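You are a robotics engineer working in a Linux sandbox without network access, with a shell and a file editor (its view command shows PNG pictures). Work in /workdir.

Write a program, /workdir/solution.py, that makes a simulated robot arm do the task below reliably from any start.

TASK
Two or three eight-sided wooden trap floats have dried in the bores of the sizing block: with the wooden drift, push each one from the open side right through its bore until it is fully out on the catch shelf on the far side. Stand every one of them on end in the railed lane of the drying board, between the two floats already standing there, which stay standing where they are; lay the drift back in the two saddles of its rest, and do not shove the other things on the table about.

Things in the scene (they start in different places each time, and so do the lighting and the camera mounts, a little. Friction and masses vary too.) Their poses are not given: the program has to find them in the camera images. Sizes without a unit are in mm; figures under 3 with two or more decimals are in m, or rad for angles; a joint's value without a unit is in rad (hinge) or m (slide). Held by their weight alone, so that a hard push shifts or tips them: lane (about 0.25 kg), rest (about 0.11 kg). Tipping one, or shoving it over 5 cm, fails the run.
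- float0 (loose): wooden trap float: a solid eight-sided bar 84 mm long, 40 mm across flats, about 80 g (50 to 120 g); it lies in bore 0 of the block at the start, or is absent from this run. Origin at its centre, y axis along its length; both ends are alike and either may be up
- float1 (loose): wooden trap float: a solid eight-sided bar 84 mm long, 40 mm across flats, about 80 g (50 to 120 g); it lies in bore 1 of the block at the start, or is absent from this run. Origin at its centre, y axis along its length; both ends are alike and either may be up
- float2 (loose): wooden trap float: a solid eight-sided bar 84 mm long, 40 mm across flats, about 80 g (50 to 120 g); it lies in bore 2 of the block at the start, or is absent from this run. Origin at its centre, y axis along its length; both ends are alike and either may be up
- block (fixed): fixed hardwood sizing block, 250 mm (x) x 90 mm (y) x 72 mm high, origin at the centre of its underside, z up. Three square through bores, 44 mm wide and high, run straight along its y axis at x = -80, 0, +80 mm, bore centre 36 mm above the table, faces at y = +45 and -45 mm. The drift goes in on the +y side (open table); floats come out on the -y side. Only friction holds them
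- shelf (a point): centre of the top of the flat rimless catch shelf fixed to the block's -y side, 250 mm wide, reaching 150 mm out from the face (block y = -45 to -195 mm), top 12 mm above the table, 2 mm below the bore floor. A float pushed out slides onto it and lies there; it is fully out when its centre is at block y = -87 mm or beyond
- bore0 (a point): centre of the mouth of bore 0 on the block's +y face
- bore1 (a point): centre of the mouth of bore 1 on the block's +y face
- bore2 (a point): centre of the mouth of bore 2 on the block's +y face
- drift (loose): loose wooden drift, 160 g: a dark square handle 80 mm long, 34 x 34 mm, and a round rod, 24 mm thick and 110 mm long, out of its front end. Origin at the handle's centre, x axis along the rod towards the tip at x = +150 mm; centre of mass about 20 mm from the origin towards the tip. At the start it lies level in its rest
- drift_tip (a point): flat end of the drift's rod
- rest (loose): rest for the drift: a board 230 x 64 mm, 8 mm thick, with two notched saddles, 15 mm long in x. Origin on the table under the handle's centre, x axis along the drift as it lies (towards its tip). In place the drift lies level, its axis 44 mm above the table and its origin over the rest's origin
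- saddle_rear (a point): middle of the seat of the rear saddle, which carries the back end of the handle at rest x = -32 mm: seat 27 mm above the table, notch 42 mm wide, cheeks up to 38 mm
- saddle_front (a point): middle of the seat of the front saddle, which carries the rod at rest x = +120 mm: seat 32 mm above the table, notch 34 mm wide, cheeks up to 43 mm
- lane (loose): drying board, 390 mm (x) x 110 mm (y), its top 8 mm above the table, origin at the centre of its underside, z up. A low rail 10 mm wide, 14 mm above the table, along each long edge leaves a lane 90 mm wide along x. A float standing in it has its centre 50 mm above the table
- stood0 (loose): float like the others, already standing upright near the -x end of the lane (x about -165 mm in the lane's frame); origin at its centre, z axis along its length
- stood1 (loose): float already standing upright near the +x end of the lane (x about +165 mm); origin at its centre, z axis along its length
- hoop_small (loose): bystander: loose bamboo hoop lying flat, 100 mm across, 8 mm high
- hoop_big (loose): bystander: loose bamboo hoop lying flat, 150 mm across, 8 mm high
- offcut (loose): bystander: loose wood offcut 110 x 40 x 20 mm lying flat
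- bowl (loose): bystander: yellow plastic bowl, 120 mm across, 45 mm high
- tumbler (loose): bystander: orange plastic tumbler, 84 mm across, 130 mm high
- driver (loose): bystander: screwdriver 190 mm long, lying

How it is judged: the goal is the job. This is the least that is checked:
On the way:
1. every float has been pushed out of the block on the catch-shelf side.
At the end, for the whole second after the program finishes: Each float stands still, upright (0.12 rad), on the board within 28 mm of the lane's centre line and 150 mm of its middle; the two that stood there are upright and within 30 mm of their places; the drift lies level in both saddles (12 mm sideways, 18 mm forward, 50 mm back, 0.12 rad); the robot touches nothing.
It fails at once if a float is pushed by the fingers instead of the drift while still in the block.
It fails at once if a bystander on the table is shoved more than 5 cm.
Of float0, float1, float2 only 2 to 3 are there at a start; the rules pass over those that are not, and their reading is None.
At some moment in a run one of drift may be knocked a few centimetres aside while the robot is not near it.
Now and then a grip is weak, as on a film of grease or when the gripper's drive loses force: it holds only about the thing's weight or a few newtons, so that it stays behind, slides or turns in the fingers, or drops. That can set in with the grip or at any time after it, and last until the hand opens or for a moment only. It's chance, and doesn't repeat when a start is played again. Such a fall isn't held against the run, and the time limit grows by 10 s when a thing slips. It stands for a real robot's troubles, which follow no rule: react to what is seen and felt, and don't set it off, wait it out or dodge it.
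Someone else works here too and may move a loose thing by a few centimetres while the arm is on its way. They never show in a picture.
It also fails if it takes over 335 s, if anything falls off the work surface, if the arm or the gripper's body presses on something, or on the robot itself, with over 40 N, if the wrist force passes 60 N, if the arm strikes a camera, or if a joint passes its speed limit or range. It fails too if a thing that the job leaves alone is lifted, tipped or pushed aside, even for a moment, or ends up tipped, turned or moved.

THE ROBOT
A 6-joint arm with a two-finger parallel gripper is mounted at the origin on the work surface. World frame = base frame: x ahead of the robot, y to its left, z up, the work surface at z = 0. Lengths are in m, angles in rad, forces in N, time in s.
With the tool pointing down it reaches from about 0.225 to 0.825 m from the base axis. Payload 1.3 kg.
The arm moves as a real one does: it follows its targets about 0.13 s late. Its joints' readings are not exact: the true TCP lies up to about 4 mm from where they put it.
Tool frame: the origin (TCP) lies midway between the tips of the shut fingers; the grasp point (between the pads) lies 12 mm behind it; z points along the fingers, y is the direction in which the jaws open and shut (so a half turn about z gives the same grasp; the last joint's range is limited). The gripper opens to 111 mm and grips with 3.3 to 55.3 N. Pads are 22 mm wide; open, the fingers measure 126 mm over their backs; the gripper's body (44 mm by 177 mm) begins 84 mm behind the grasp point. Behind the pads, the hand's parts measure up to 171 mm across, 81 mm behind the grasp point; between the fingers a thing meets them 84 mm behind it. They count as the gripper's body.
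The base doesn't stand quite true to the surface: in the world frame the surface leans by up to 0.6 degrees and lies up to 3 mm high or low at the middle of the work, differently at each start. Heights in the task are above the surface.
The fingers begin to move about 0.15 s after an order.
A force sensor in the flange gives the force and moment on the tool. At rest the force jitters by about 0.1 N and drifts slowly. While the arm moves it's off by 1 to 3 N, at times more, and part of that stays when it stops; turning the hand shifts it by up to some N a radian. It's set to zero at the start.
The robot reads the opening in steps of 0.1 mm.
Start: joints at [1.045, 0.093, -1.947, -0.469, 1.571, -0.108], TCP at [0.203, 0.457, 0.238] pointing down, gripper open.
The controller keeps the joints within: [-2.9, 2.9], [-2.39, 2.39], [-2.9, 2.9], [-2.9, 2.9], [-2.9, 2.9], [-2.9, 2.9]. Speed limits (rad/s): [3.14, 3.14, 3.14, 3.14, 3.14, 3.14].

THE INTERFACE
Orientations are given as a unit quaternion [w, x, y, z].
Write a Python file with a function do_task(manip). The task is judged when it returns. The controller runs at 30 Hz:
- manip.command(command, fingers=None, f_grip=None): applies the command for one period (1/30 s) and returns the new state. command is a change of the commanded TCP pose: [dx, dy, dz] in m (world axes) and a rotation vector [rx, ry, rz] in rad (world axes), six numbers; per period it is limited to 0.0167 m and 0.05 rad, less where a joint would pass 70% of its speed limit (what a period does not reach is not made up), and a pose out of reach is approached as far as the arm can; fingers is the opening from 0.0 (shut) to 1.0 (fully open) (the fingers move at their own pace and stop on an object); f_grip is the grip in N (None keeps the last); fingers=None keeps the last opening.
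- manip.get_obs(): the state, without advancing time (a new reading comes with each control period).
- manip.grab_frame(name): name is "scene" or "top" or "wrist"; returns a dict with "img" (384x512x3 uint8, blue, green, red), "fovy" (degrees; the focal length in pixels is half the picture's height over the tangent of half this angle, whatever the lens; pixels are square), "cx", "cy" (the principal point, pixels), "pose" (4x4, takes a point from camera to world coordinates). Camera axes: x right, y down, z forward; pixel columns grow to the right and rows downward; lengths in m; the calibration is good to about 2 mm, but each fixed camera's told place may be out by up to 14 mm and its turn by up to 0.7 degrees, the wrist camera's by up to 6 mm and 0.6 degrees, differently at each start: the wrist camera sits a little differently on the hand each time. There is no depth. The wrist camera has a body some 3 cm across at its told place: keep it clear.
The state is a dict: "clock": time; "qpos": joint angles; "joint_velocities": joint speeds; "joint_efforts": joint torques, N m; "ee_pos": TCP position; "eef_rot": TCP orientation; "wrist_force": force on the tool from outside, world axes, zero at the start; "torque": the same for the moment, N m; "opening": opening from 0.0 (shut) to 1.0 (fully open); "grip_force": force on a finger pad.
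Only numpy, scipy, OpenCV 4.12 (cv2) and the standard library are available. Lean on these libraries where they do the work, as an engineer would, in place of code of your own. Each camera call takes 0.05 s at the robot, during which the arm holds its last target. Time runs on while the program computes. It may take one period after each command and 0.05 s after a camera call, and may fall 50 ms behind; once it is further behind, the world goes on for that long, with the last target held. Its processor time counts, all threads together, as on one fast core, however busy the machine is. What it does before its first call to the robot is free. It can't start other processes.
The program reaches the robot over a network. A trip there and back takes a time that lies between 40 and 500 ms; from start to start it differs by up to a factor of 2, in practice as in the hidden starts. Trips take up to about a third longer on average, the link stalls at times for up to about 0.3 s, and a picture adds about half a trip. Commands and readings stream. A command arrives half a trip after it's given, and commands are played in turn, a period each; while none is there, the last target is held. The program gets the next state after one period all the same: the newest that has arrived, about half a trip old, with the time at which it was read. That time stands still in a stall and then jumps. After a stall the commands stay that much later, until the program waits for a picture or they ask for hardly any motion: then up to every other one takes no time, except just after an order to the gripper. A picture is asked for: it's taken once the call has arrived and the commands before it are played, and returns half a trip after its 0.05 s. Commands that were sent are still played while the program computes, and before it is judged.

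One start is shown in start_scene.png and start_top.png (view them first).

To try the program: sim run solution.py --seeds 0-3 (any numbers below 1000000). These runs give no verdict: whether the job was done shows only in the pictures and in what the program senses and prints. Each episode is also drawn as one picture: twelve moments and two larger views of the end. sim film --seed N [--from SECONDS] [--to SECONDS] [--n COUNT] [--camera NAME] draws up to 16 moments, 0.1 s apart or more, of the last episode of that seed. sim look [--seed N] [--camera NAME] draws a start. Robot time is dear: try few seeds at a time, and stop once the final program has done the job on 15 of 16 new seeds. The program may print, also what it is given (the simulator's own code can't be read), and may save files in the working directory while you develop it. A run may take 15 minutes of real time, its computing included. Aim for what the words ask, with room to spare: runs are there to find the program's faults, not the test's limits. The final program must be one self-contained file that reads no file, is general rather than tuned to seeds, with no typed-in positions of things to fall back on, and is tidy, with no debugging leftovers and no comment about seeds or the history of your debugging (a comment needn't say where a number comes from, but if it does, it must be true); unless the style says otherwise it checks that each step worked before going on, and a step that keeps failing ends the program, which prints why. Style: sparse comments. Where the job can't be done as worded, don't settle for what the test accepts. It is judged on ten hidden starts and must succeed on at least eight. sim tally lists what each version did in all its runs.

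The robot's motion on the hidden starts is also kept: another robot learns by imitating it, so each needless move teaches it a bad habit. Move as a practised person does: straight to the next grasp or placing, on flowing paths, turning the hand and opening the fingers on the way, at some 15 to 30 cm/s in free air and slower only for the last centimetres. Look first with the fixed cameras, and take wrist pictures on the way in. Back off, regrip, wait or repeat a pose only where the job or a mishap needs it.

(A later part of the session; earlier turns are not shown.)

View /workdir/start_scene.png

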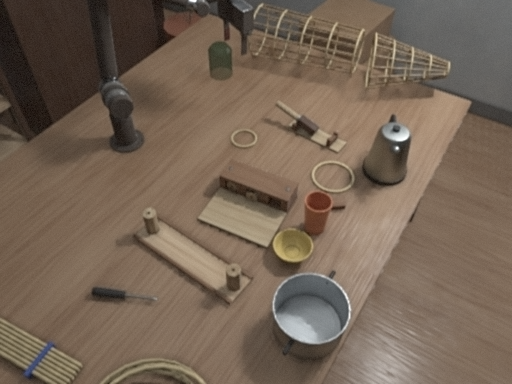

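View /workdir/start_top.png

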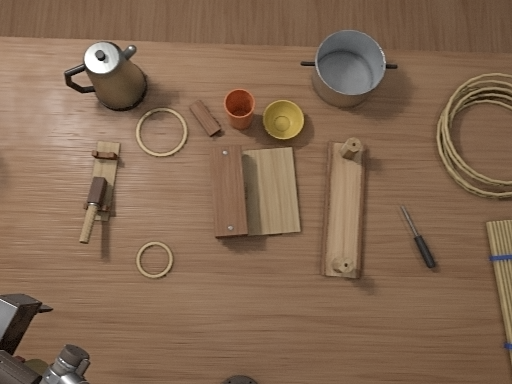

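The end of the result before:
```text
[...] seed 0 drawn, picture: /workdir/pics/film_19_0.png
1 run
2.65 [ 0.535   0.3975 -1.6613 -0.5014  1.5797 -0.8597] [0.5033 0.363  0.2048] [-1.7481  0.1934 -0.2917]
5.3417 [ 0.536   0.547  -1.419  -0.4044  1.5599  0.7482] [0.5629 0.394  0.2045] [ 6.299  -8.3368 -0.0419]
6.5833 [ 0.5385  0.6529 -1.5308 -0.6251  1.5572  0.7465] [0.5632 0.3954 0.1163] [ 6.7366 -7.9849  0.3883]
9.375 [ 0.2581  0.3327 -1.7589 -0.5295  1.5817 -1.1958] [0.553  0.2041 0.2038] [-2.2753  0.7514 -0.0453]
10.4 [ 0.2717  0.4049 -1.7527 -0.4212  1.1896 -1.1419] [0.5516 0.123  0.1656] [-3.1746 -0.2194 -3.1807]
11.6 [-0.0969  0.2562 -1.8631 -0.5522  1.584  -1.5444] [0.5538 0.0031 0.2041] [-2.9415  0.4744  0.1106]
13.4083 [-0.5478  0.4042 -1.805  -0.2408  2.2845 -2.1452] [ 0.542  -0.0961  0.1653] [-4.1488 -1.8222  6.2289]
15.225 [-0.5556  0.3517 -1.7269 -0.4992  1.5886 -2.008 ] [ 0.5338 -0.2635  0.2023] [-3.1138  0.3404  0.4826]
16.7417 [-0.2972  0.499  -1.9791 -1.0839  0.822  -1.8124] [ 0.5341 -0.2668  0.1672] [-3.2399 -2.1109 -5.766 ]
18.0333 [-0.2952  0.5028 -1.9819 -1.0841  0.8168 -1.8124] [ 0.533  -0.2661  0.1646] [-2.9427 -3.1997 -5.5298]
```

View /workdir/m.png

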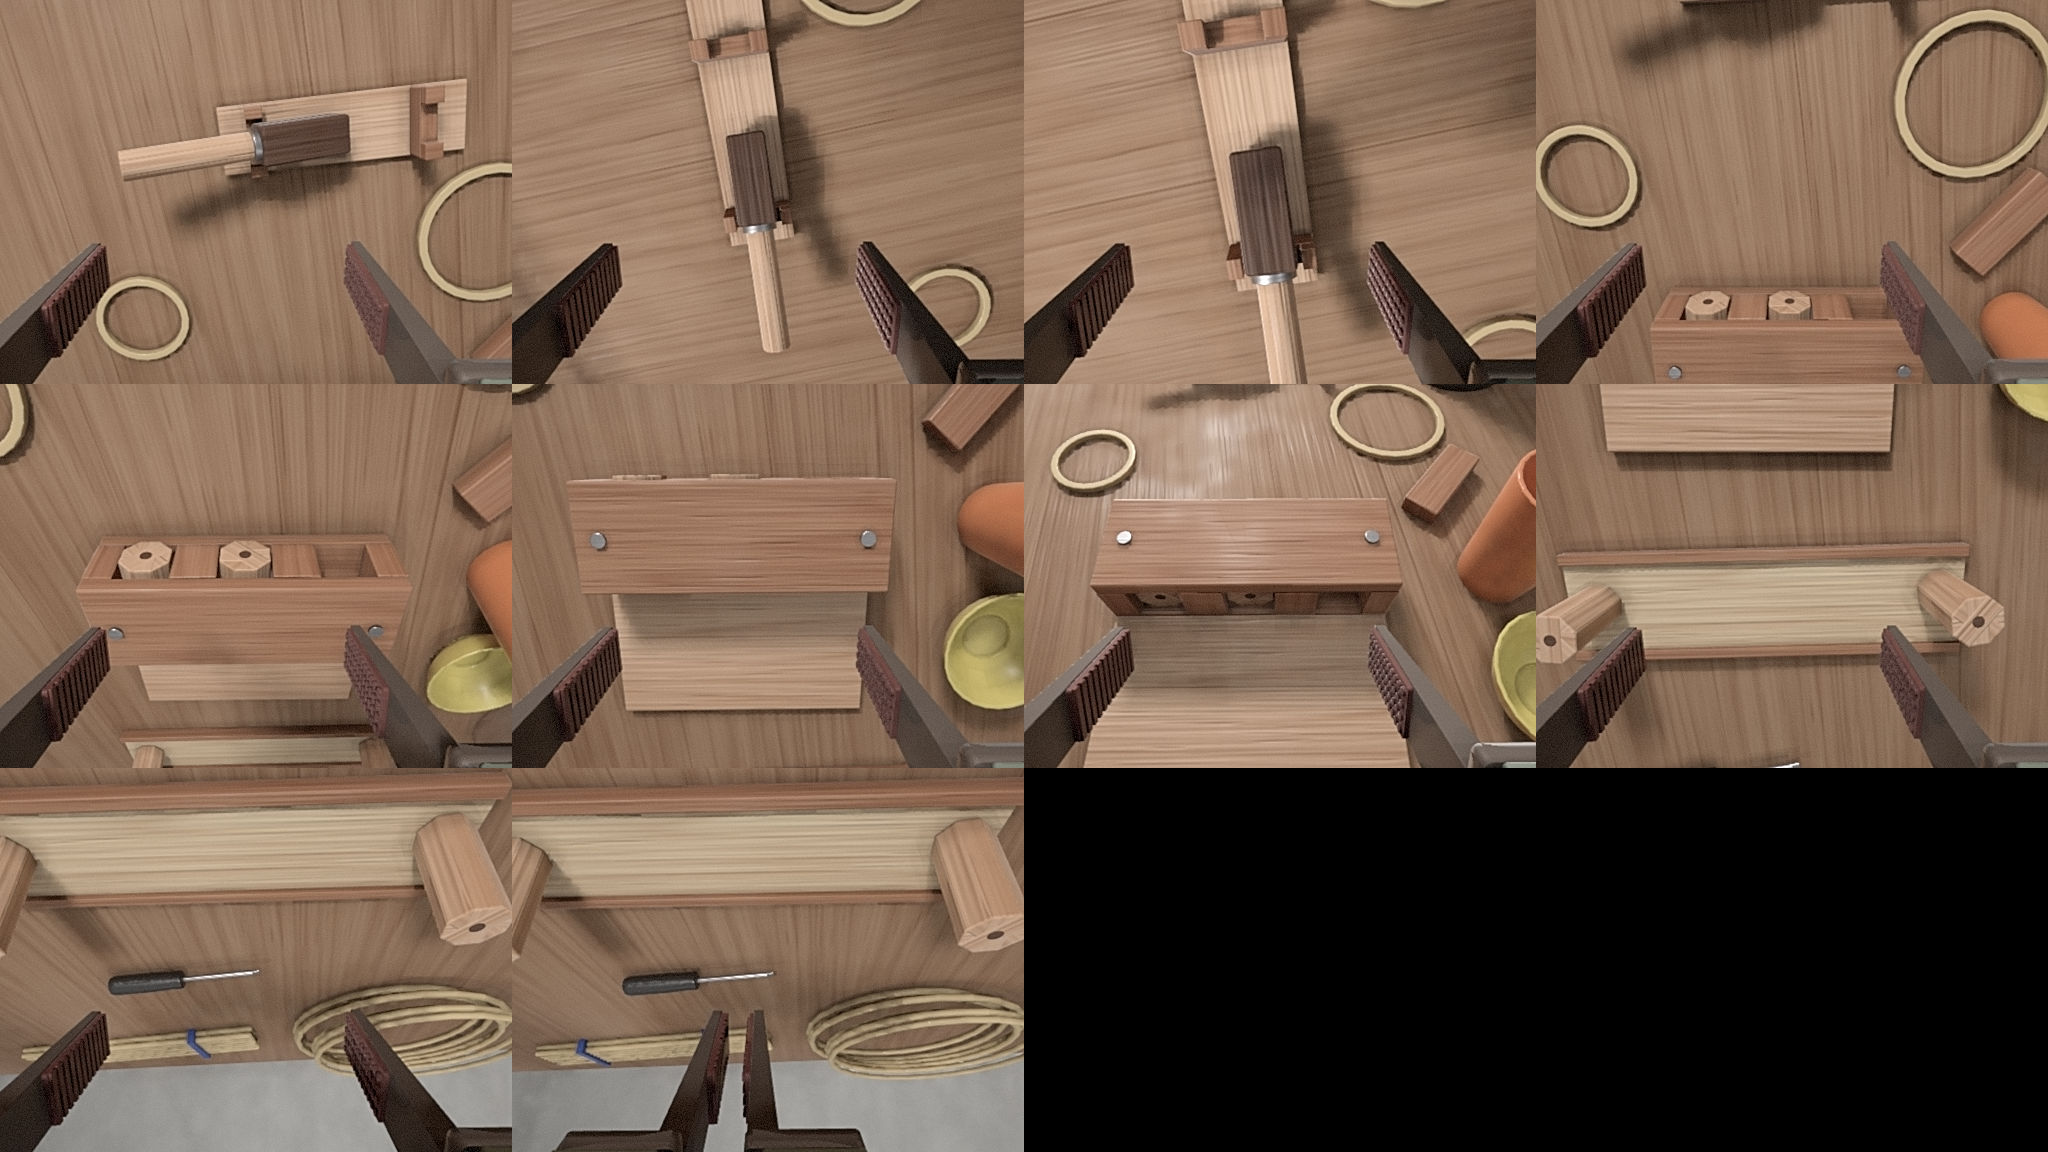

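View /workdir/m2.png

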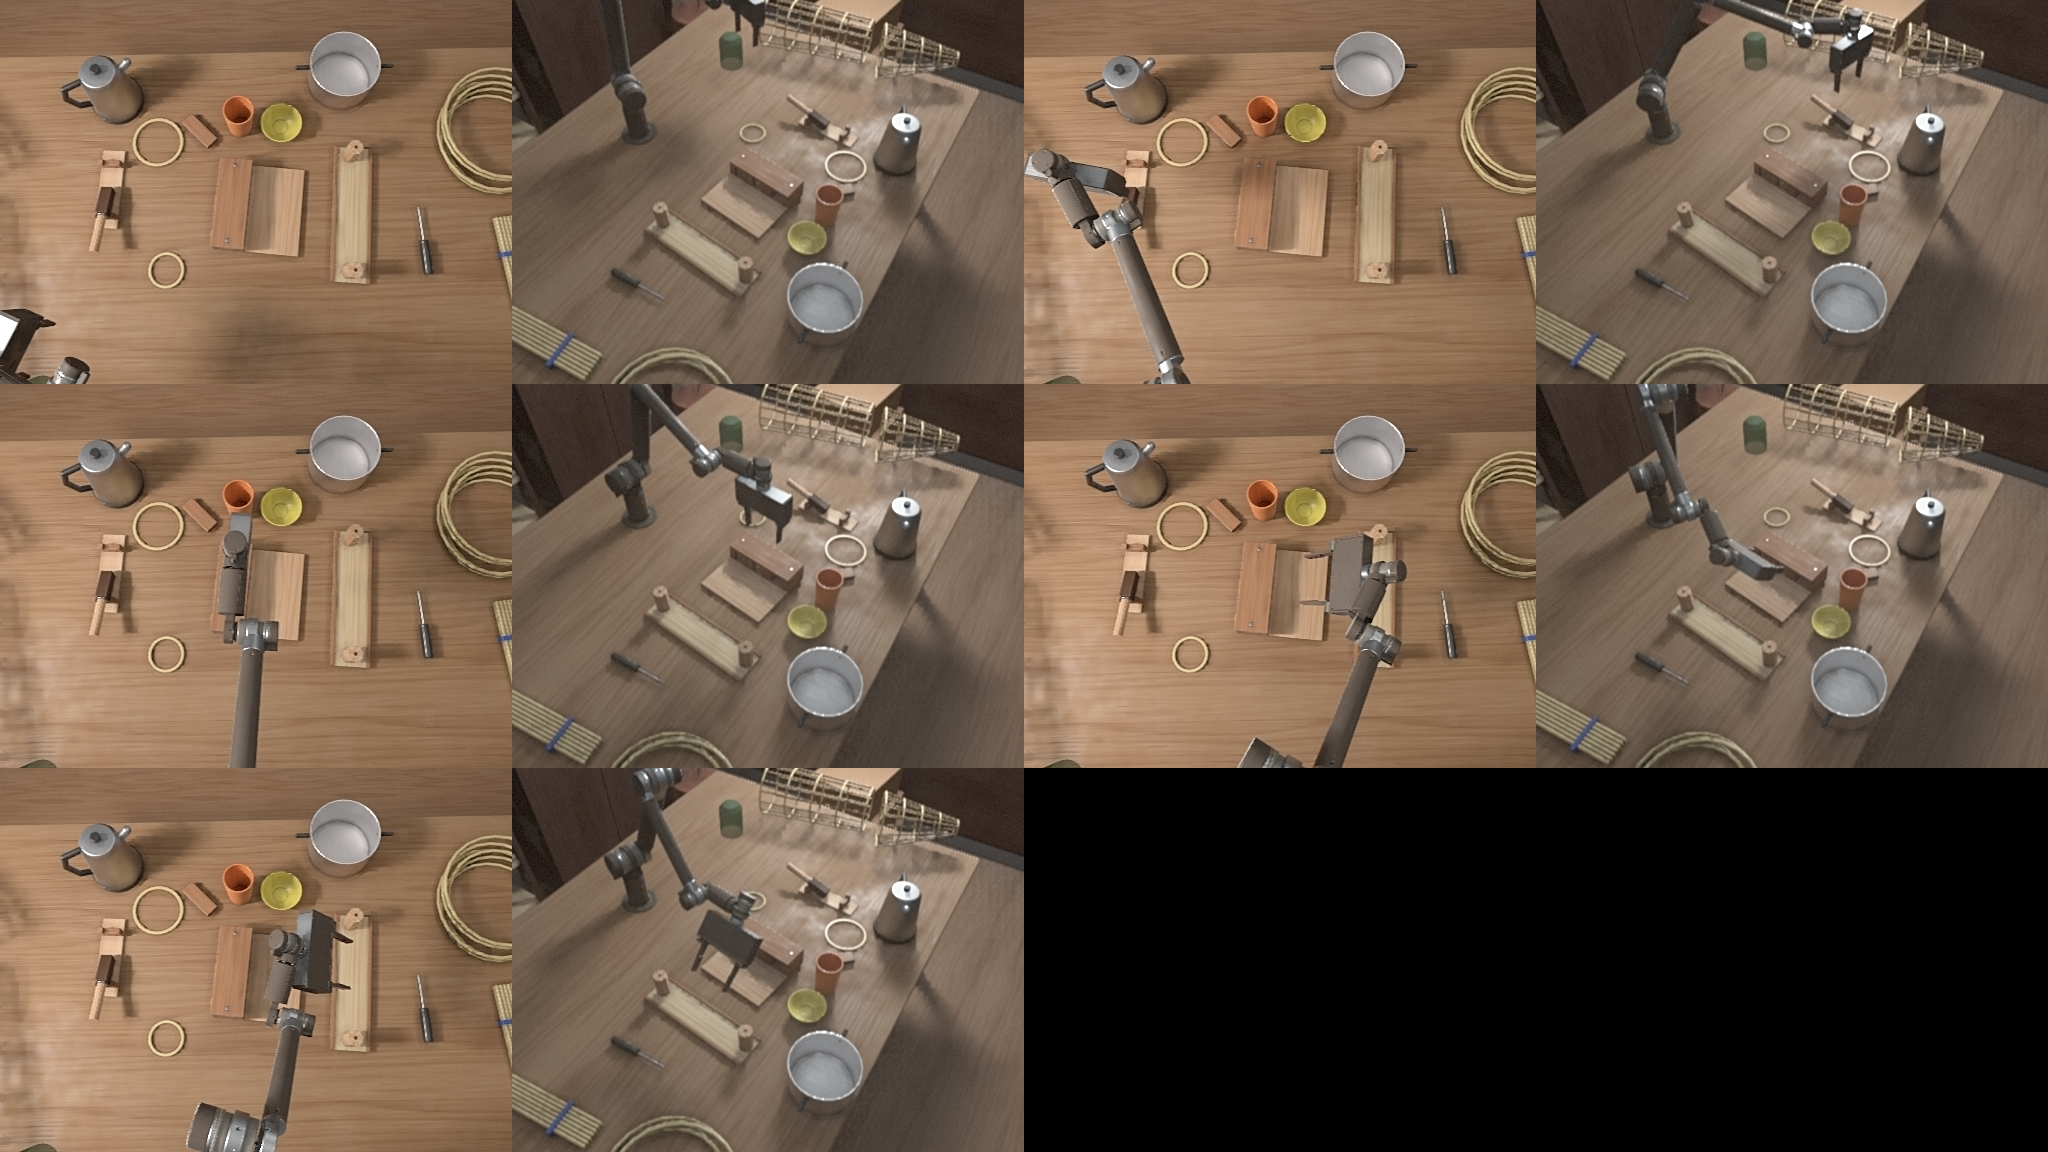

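```bash
cd /workdir; python3 -c "
from util import *
log,fr=pickle.load(open('data/p1.pkl','rb'))
W=[f for n,f,o in fr if n=='wrist']
z=lambda im,s: cv2.resize(im,None,fx=s,fy=s,interpolation=cv2.INTER_CUBIC)
cv2.imwrite('m.png',z(W[0]['img'][50:230,100:500],4))
cv2.imwrite('m2.png',np.hstack([z(W[1]['img'][0:384,150:330],4),z(W[2]['img'][0:384,150:330],4)]))
cv2.imwrite('m3.png',grid([z(load(s)['scene']['img'][75:165,250:370],4) for s in range(16)],4))
"
```

View /workdir/m.png

View /workdir/m2.png

View /workdir/m3.png

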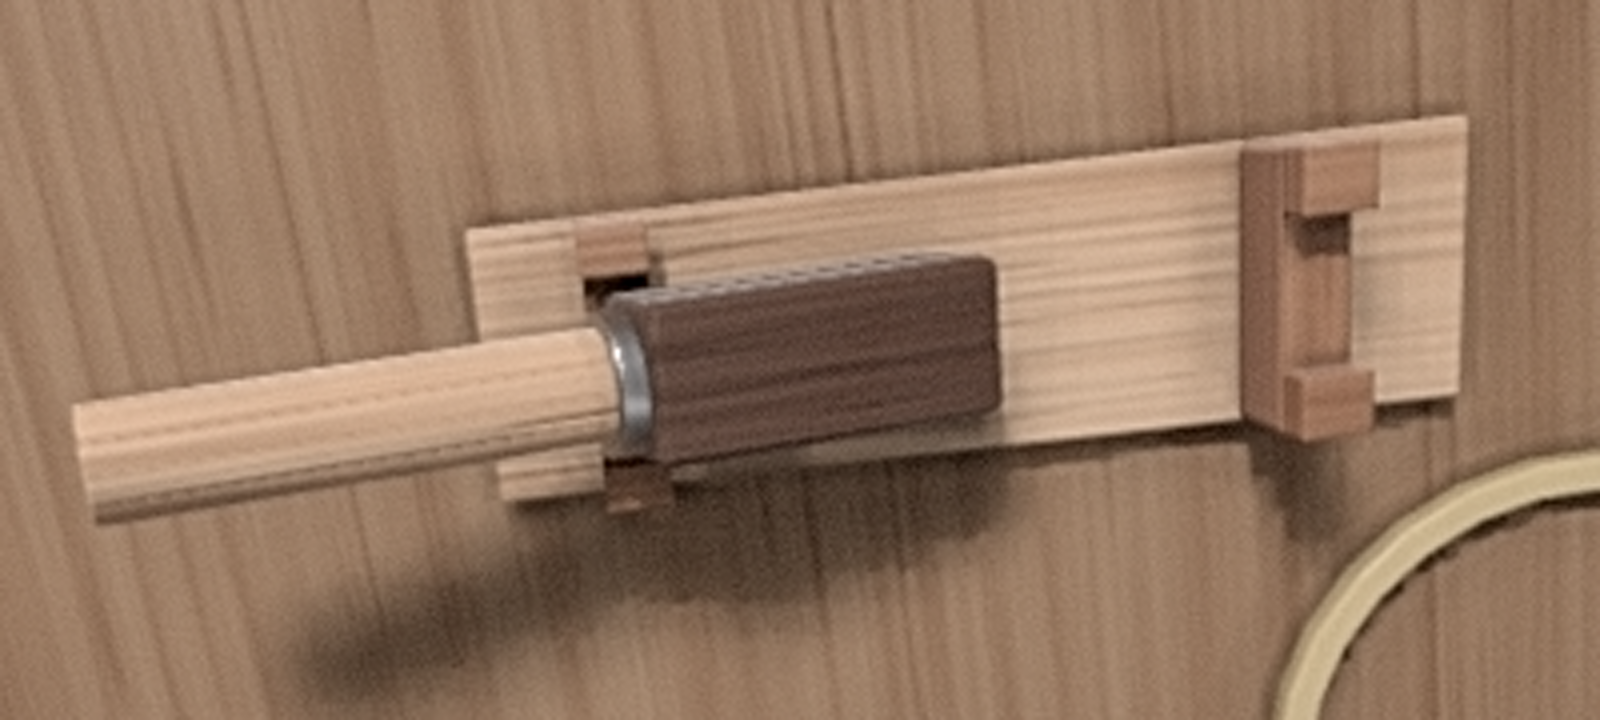

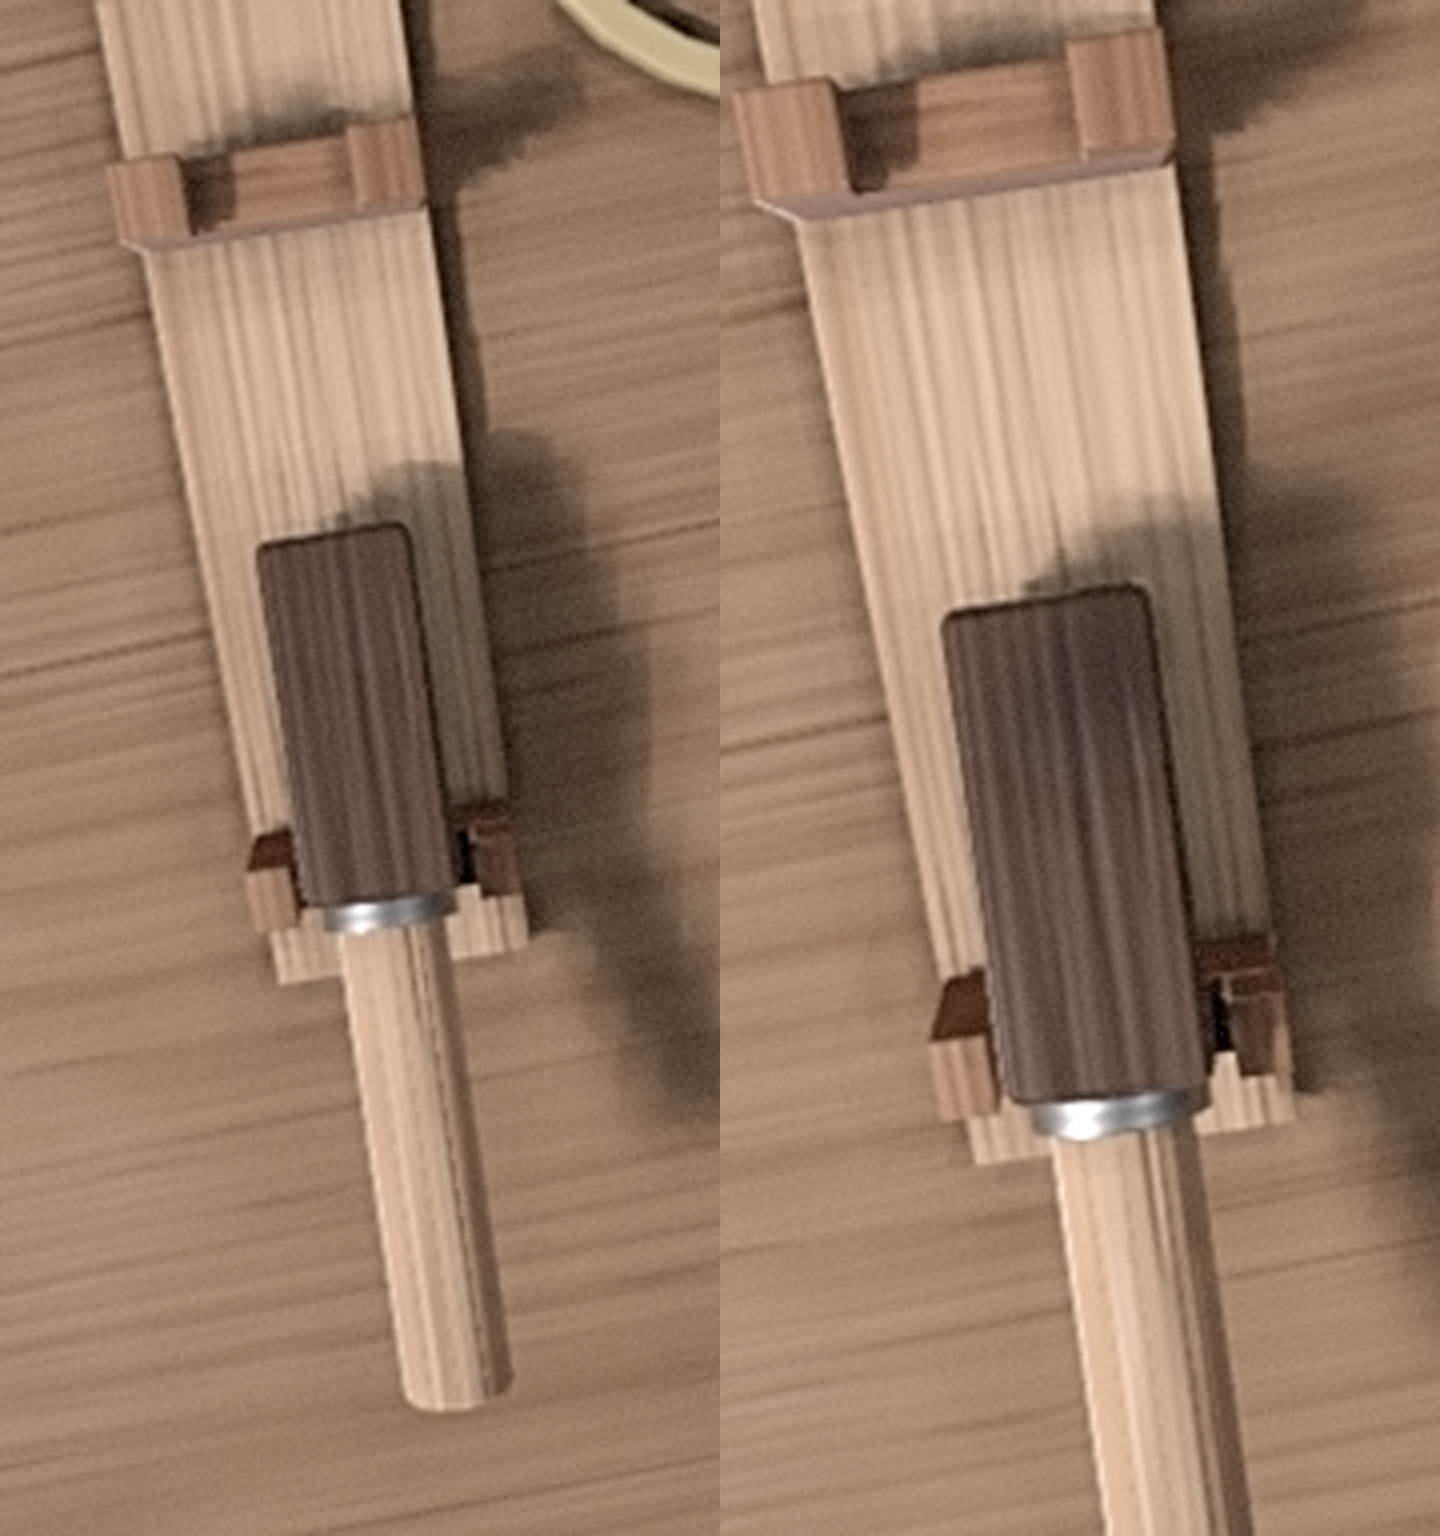

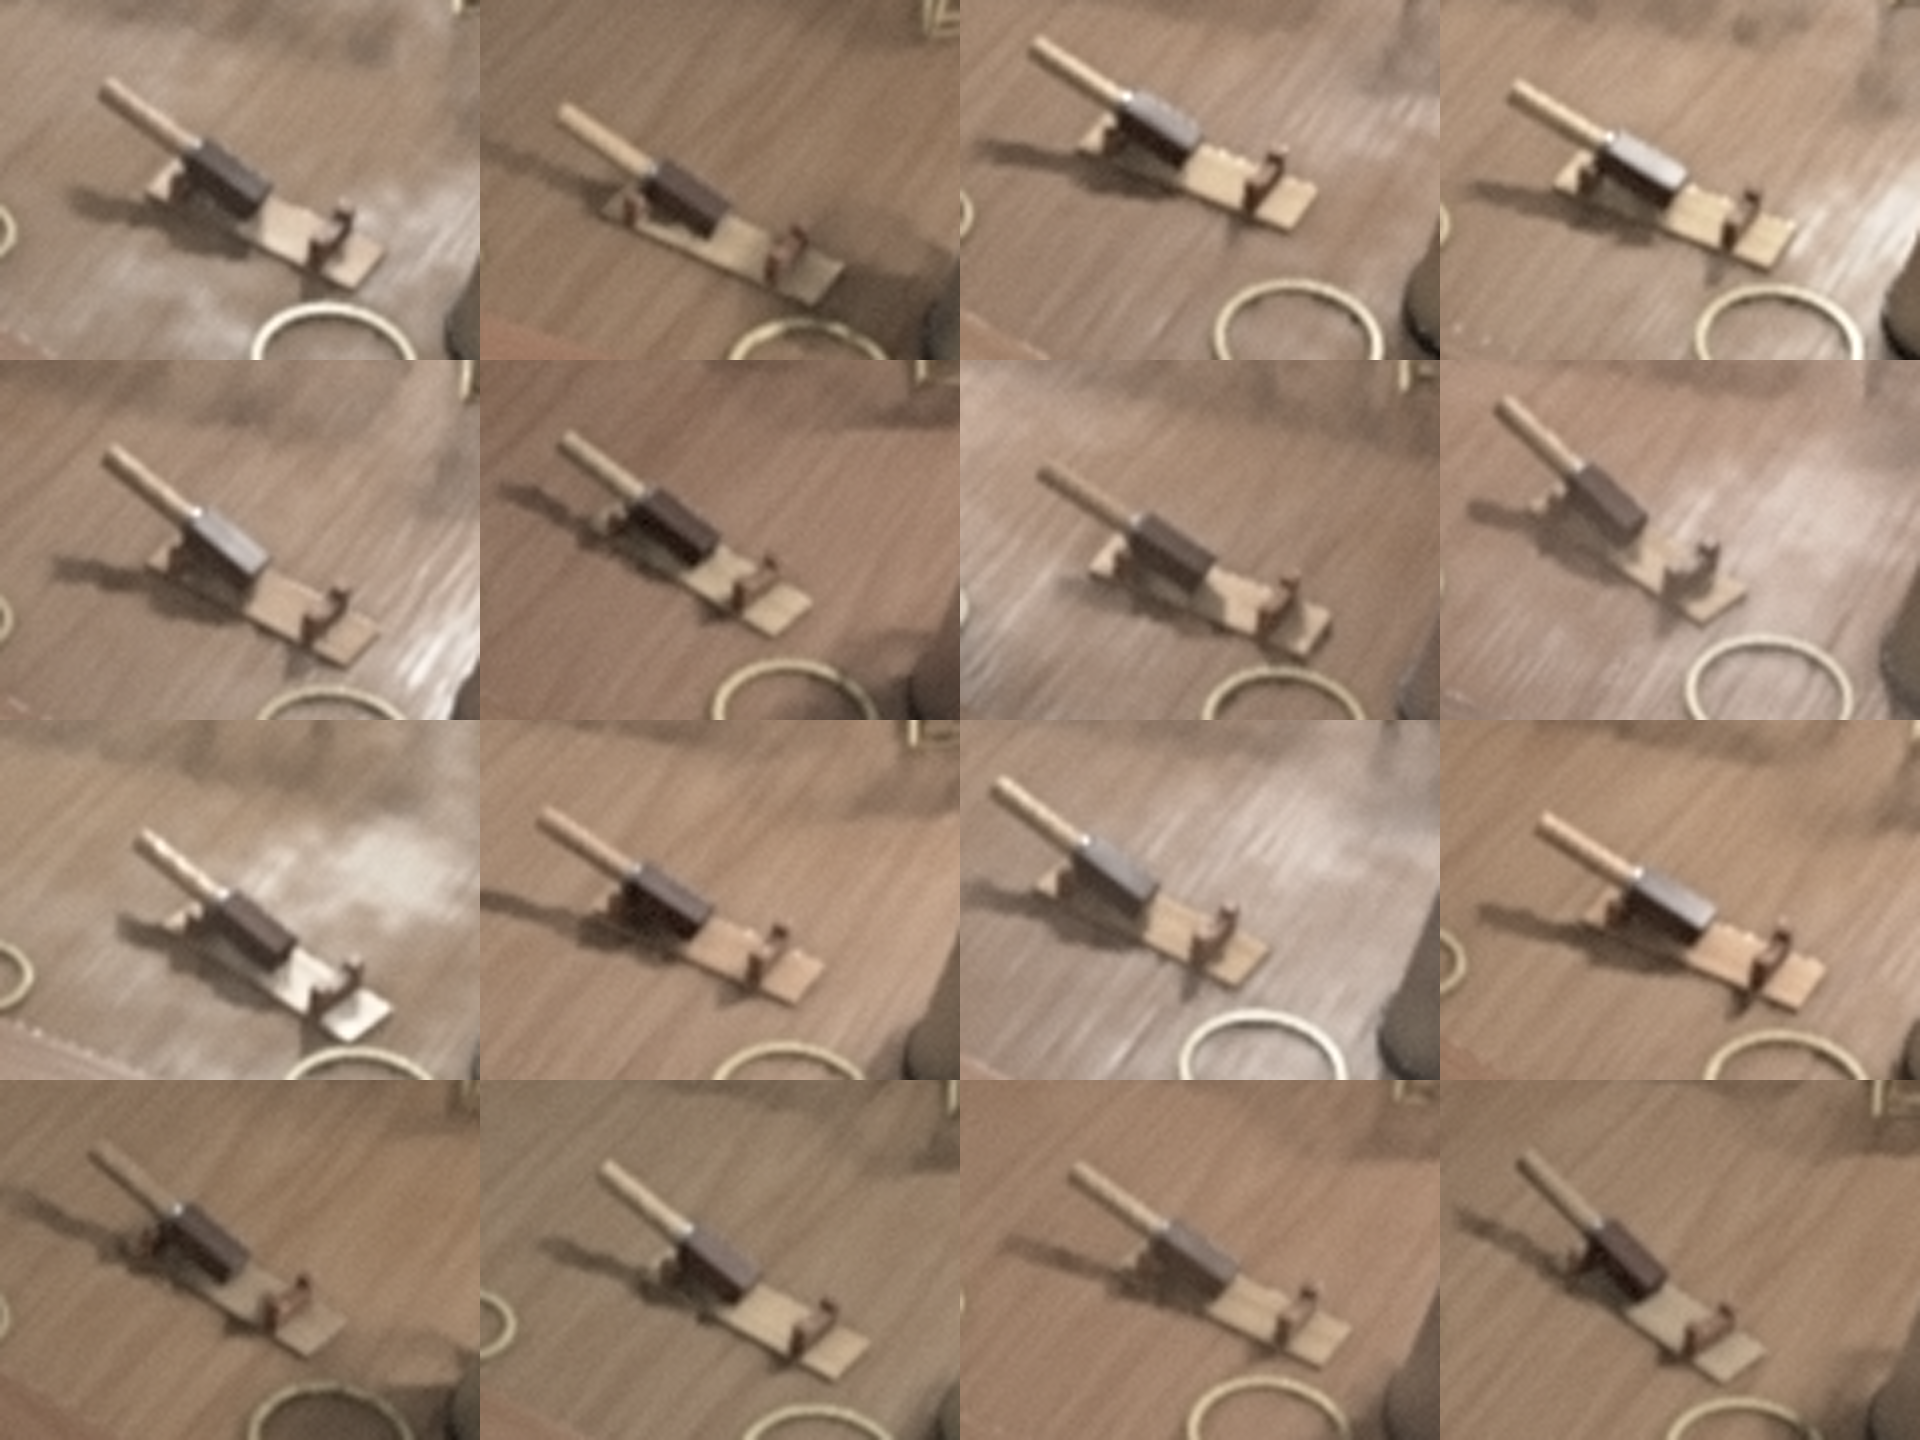

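```bash
cd /workdir; cat > kin.py <<'E'
from util import *
from scipy.spatial.transform import Rotation as Ro
from scipy.optimize import least_squares
log,fr=pickle.load(open('data/p1.pkl','rb'))
Q=np.array([l[0]['qpos'] for l in log]);P=np.array([l[0]['ee_pos'] for l in log]);R=Ro.from_quat(np.roll([l[0]['eef_rot'] for l in log],-1,1))
def T(ax,q,t):
    M=np.tile(np.eye(4),(len(q),1,1)); M[:,:3,:3]=Ro.from_rotvec(np.outer(q,ax)).as_matrix(); M[:,:3,3]=t; return M
best=[]
for s5 in (1,-1):
  for s6 in (1,-1):
    def fk(x,Q):
        M=T([0,0,1],Q[:,0],[0,0,0])@T([0,1,0],Q[:,1],[x[7],0,x[0]])@T([0,-1,0],Q[:,2],[0,0,x[1]])@T([0,1,0],Q[:,3],[x[8],x[2],x[3]])@T([0,0,s5],Q[:,4]-np.pi/2,[x[9],0,x[4]])@T([s6,0,0],Q[:,5],[0,x[6],0])
        return M[:,:3,3]+M[:,:3,0]*x[5],M[:,:3,:3]
    r=least_squares(lambda x:(fk(x,Q)[0]-P).ravel(),[.2,.4,0,.35,.15,.25,0,0,0,0])
    RR=Ro.from_matrix(fk(r.x,Q)[1]).inv()*R
    print(s5,s6,r.x,np.abs(r.fun).max(),(RR*RR.mean().inv()).magnitude().max(),RR.mean().as_matrix().round(2).tolist())
for i in range(0,len(log),12):
    o,p,Rm=log[i]; print(i,round(o['clock'],2),(o['ee_pos']-p)*1e3,np.degrees((R[i]*Ro.from_matrix(Rm).inv()).as_rotvec()),o['wrist_force'],round(o['opening'],3),round(o['grip_force'],1))
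for n,f,o in fr+[('wrist',load(s)['wrist'],load(s)['obs']) for s in range(16)]:
    if n=='wrist':
        Rt=Ro.from_quat(np.roll(o['eef_rot'],-1)); print(Rt.inv().apply(f['pose'][:3,3]-o['ee_pos'])*1e3,(Rt.inv()*Ro.from_matrix(f['pose'][:3,:3])).as_euler('ZXY',degrees=True))
E
python3 kin.py;  python3 -c "
from util import *
cv2.imwrite('m.png',grid([load(s)['wrist']['img'][200:] for s in range(16)],4))
log,fr=pickle.load(open('data/p1.pkl','rb'))
W=[f for n,f,o in fr if n=='wrist']
cv2.imwrite('m2.png',cv2.resize(np.vstack([W[0]['img'][220:],W[-1]['img'][220:]]),None,fx=3.5,fy=3.5,interpolation=cv2.INTER_CUBIC))"
```

View /workdir/m.png

View /workdir/m2.png

```text
1 1 [ 0.2061  0.4106  0.0537  0.3373  0.1582  0.2238  0.     -0.      0.      0.    ] 2.976735524740093e-11 8.0800922124591245e-16 [[0.0, -0.0, 1.0], [0.0, -1.0, -0.0], [1.0, 0.0, 0.0]]
1 -1 [ 0.2061  0.4106  0.0537  0.3373  0.1582  0.2238  0.     -0.      0.      0.    ] 2.976735524740093e-11 3.140724381015116 [[0.0, -0.0, 1.0], [-0.31, 0.95, 0.0], [-0.95, -0.31, 0.0]]
-1 1 [ 0.1922  0.4162  0.0439  0.1411  0.0308 -0.2142  0.0101  0.3858  0.1824  0.3637] 0.033279469556436014 1.4756020463560573 [[0.04, -0.04, 1.0], [-0.0, -1.0, -0.04], [1.0, 0.0, -0.04]]
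-1 -1 [ 0.1922  0.4162  0.0439  0.1411  0.0308 -0.2142  0.0101  0.3858  0.1824  0.3637] 0.033279469556436014 3.1330151903308043 [[0.09, 0.0, 1.0], [-0.07, 1.0, 0.0], [-0.99, -0.07, 0.09]]
0 0.27 [-0.2439  0.0695  0.0449] [ 0.0002 -0.0022 -0.0132] [-0.0387 -0.4059 -0.0032] 1.0 0.0
12 0.69 [-29.7153  10.2211   5.5201] [ 0.3549 -0.0865 -0.9851] [-1.7353  0.5893 -0.5088] 1.0 0.0
24 1.09 [-48.4311  17.5953  11.0506] [ 0.6975 -0.2766 -2.1306] [-1.3493  0.3953 -0.0042] 1.0 0.0
36 1.49 [-51.5588  18.9409  11.5329] [ 0.6782 -0.2573 -2.326 ] [-0.9933  0.9039 -0.0082] 1.0 0.0
48 1.9 [-34.7021  13.7459  10.1678] [ 0.6162 -0.4843 -1.6345] [-1.443  -0.1315 -0.0574] 1.0 0.0
60 2.29 [-1.0054  0.5199  6.4388] [ 0.5828 -0.6228 -0.7932] [-1.8561  0.5324  0.0291] 1.0 0.0
72 2.85 [2.0699 2.5846 4.6657] [ 0.8475 -0.3917  1.912 ] [-2.3716 -0.3044 -0.175 ] 1.0 0.0
84 3.25 [-1.924   1.03    4.6113] [ 0.8534 -0.4952  7.7101] [-1.1551 -0.1203  0.6579] 1.0 0.0
96 3.66 [-3.8969 -0.1654  4.5102] [ 0.6076 -0.7292 10.8427] [ 1.0961 -0.9775 -0.572 ] 1.0 0.0
108 4.05 [-4.2895 -0.6426  4.383 ] [ 0.254  -0.8689 11.2972] [ 4.3058 -2.3    -0.2742] 1.0 0.0
120 4.45 [-2.9213  0.8346  4.2382] [ 0.0951 -0.7666  8.5639] [ 6.6583 -5.3887 -0.7368] 1.0 0.0
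132 4.85 [0.176  3.6499 4.1253] [ 0.1176 -0.5591  2.9224] [ 6.7308 -8.5743 -0.4752] 1.0 0.0
144 5.69 [2.4513 4.5246 8.4088] [-0.3666 -0.8364 -0.0154] [ 6.3894 -8.6507 -0.1316] 1.0 0.0
156 6.09 [ 4.7572  6.4165 48.279 ] [-0.2065 -1.1407  0.0541] [ 7.458  -7.634  -0.5467] 1.0 0.0
168 6.65 [2.9442 5.7554 5.7713] [-0.3198 -0.9776 -0.1457] [ 6.8162 -7.9927  0.198 ] 1.0 0.0
180 7.06 [-0.9644 19.4083 -8.5602] [-0.6938 -0.3269 -5.2877] [ 6.0517 -6.7256  0.0079] 1.0 0.0
192 7.45 [  1.031   27.5452 -12.4498] [-0.4279 -0.457  -9.8756] [ 6.3158 -4.5186 -0.7204] 1.0 0.0
204 7.85 [  2.7814  31.0725 -12.4386] [  0.1122  -0.6375 -11.0684] [ 5.5223 -2.014   0.1728] 1.0 0.0
216 8.25 [  3.2804  28.6306 -10.6615] [ 0.4559 -0.4536 -9.4746] [ 1.5824 -0.9979  0.0543] 1.0 0.0
228 8.65 [ 3.4559 20.3061 -6.4916] [ 0.5459 -0.2747 -5.6079] [-1.4029 -1.042  -0.6275] 1.0 0.0
240 9.05 [ 3.3607  6.1123 -0.4312] [ 0.2038 -0.2412  0.2745] [-3.7279 -0.2709 -0.7397] 1.0 0.0
252 9.61 [ 2.6458 29.3782 17.2519] [ 8.8076 -1.2497  0.0886] [-2.4039 -0.1251  0.3027] 1.0 0.0
264 10.01 [-0.712  24.8789 16.6453] [ 8.6071 -1.0232 -0.356 ] [-3.9594  1.129  -4.0179] 1.0 0.0
276 10.57 [ 2.1007 18.206   0.0226] [-1.9077  0.1046 -0.0251] [-3.3821 -0.4682 -3.5285] 1.0 0.0
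288 10.97 [  5.0483  49.7321 -12.1519] [-7.9829  1.171   0.291 ] [-2.1515  0.5636 -2.235 ] 1.0 0.0
300 11.37 [ 5.9544 -1.2175  3.4626] [-0.2356 -0.2632 -0.4947] [-3.344  -1.0673  0.1681] 1.0 0.0
312 12.22 [ 3.8414 27.9062 10.783 ] [-5.9925  0.7277  0.6823] [-2.9528  0.8064  0.9368] 1.0 0.0
324 12.62 [ 5.185  32.2353 19.2104] [-10.5869   0.6613   0.4749] [-3.1997  0.4017  3.51  ] 1.0 0.0
336 13.02 [-0.7104  9.6829  7.8691] [-2.5446  0.2988 -0.1112] [-2.1786 -2.7605  4.9607] 1.0 0.0
348 13.87 [ 3.4668 14.1498  2.1392] [ 3.6507 -0.5818 -0.1624] [-3.8672 -1.6574  6.4429] 1.0 0.0
360 14.27 [  5.7254  53.2603 -12.0404] [12.8565 -0.9635  0.3941] [-3.474  -1.9308  4.1496] 1.0 0.0
372 14.67 [ 5.9588 39.8517 -9.3666] [ 9.6294 -0.7086  0.4001] [-2.9649  0.7925  2.4119] 1.0 0.0
384 15.07 [ 3.6795  7.4546 -0.4987] [1.4837 0.0964 0.2268] [-3.306   0.4883  0.2605] 1.0 0.0
396 15.62 [ 2.6064 -5.3476 17.2043] [ 9.7741 -2.0959 -0.8002] [-1.0211 -0.0976 -0.8283] 1.0 0.0
408 16.02 [ 5.1036 -1.1851 23.6667] [12.2096 -3.0489 -0.288 ] [-2.1915 -2.0252 -3.0266] 1.0 0.0
420 16.4 [ 7.1437  3.7942 13.1938] [ 3.5414 -1.8219  0.1559] [-3.6659 -2.3891 -5.9162] 1.0 0.0
432 17.27 [3.0869 3.9024 4.6628] [ 0.9194 -0.3015  0.1324] [-2.8772 -2.8137 -5.5778] 0.999 0.0
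444 17.67 [3.0102 3.8797 4.6423] [ 0.9004 -0.2849  0.1303] [-3.1417 -3.4344 -5.5065] 0.478 0.0
[  78.543    15.6339 -165.0443] [ 90.016  -16.0029  -0.0291]
[  79.1641   15.9265 -164.9184] [ 90.0147 -16.0202  -0.0878]
[  79.1113   15.2263 -165.7762] [ 89.9646 -15.9419  -0.1165]
[  79.3813   15.3641 -164.1876] [ 89.8774 -16.0672  -0.0697]
[  77.8967   15.1114 -165.2322] [ 90.0046 -15.8058  -0.1408]
[  78.2355   16.3371 -164.3802] [ 90.0647 -16.0929  -0.073 ]
[  79.299    14.9324 -165.1811] [ 89.9669 -16.0648  -0.0313]
[  78.7324   15.8028 -163.9648] [ 89.9477 -15.8727  -0.1475]
[  77.3388   15.9767 -166.1093] [ 90.176  -15.8648   0.0941]
[  78.8111   15.5282 -164.9864] [ 89.9787 -15.9866  -0.0494]
[  78.8019   15.5307 -165.0041] [ 89.98   -15.9853  -0.0486]
[  78.8013   15.5293 -165.0064] [ 89.9793 -15.985   -0.0492]
[  78.8037   15.5299 -165.0022] [ 89.9796 -15.9848  -0.0495]
[  78.8032   15.5261 -165.0067] [ 89.9793 -15.985   -0.0484]
[  78.8008   15.5453 -165.0077] [ 89.9813 -15.9848  -0.0469]
[  78.805    15.539  -165.0012] [ 89.9813 -15.9855  -0.0475]
[  78.8025   15.5233 -165.0037] [ 89.9785 -15.9852  -0.05  ]
[  78.8016   15.5419 -165.0074] [ 89.9811 -15.985   -0.0477]
[  78.7667   15.2684 -164.4441] [ 89.9523 -16.0598  -0.0546]
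[  78.7996   15.2505 -164.8559] [ 89.9534 -16.0046  -0.0395]
[  78.6226   15.5648 -163.2048] [ 89.9783 -16.2269  -0.0747]
[  78.8306   15.6289 -165.0426] [ 89.9893 -15.9781  -0.0462]
[  78.8044   15.5356 -165.0069] [ 89.9805 -15.985   -0.0477]
[  78.8018   15.5337 -164.9989] [ 89.9804 -15.985   -0.0486]
[  78.7442   15.6351 -164.15  ] [ 89.9858 -16.097   -0.0678]
[  78.806    15.5395 -165.012 ] [ 89.9809 -15.9846  -0.0474]
```

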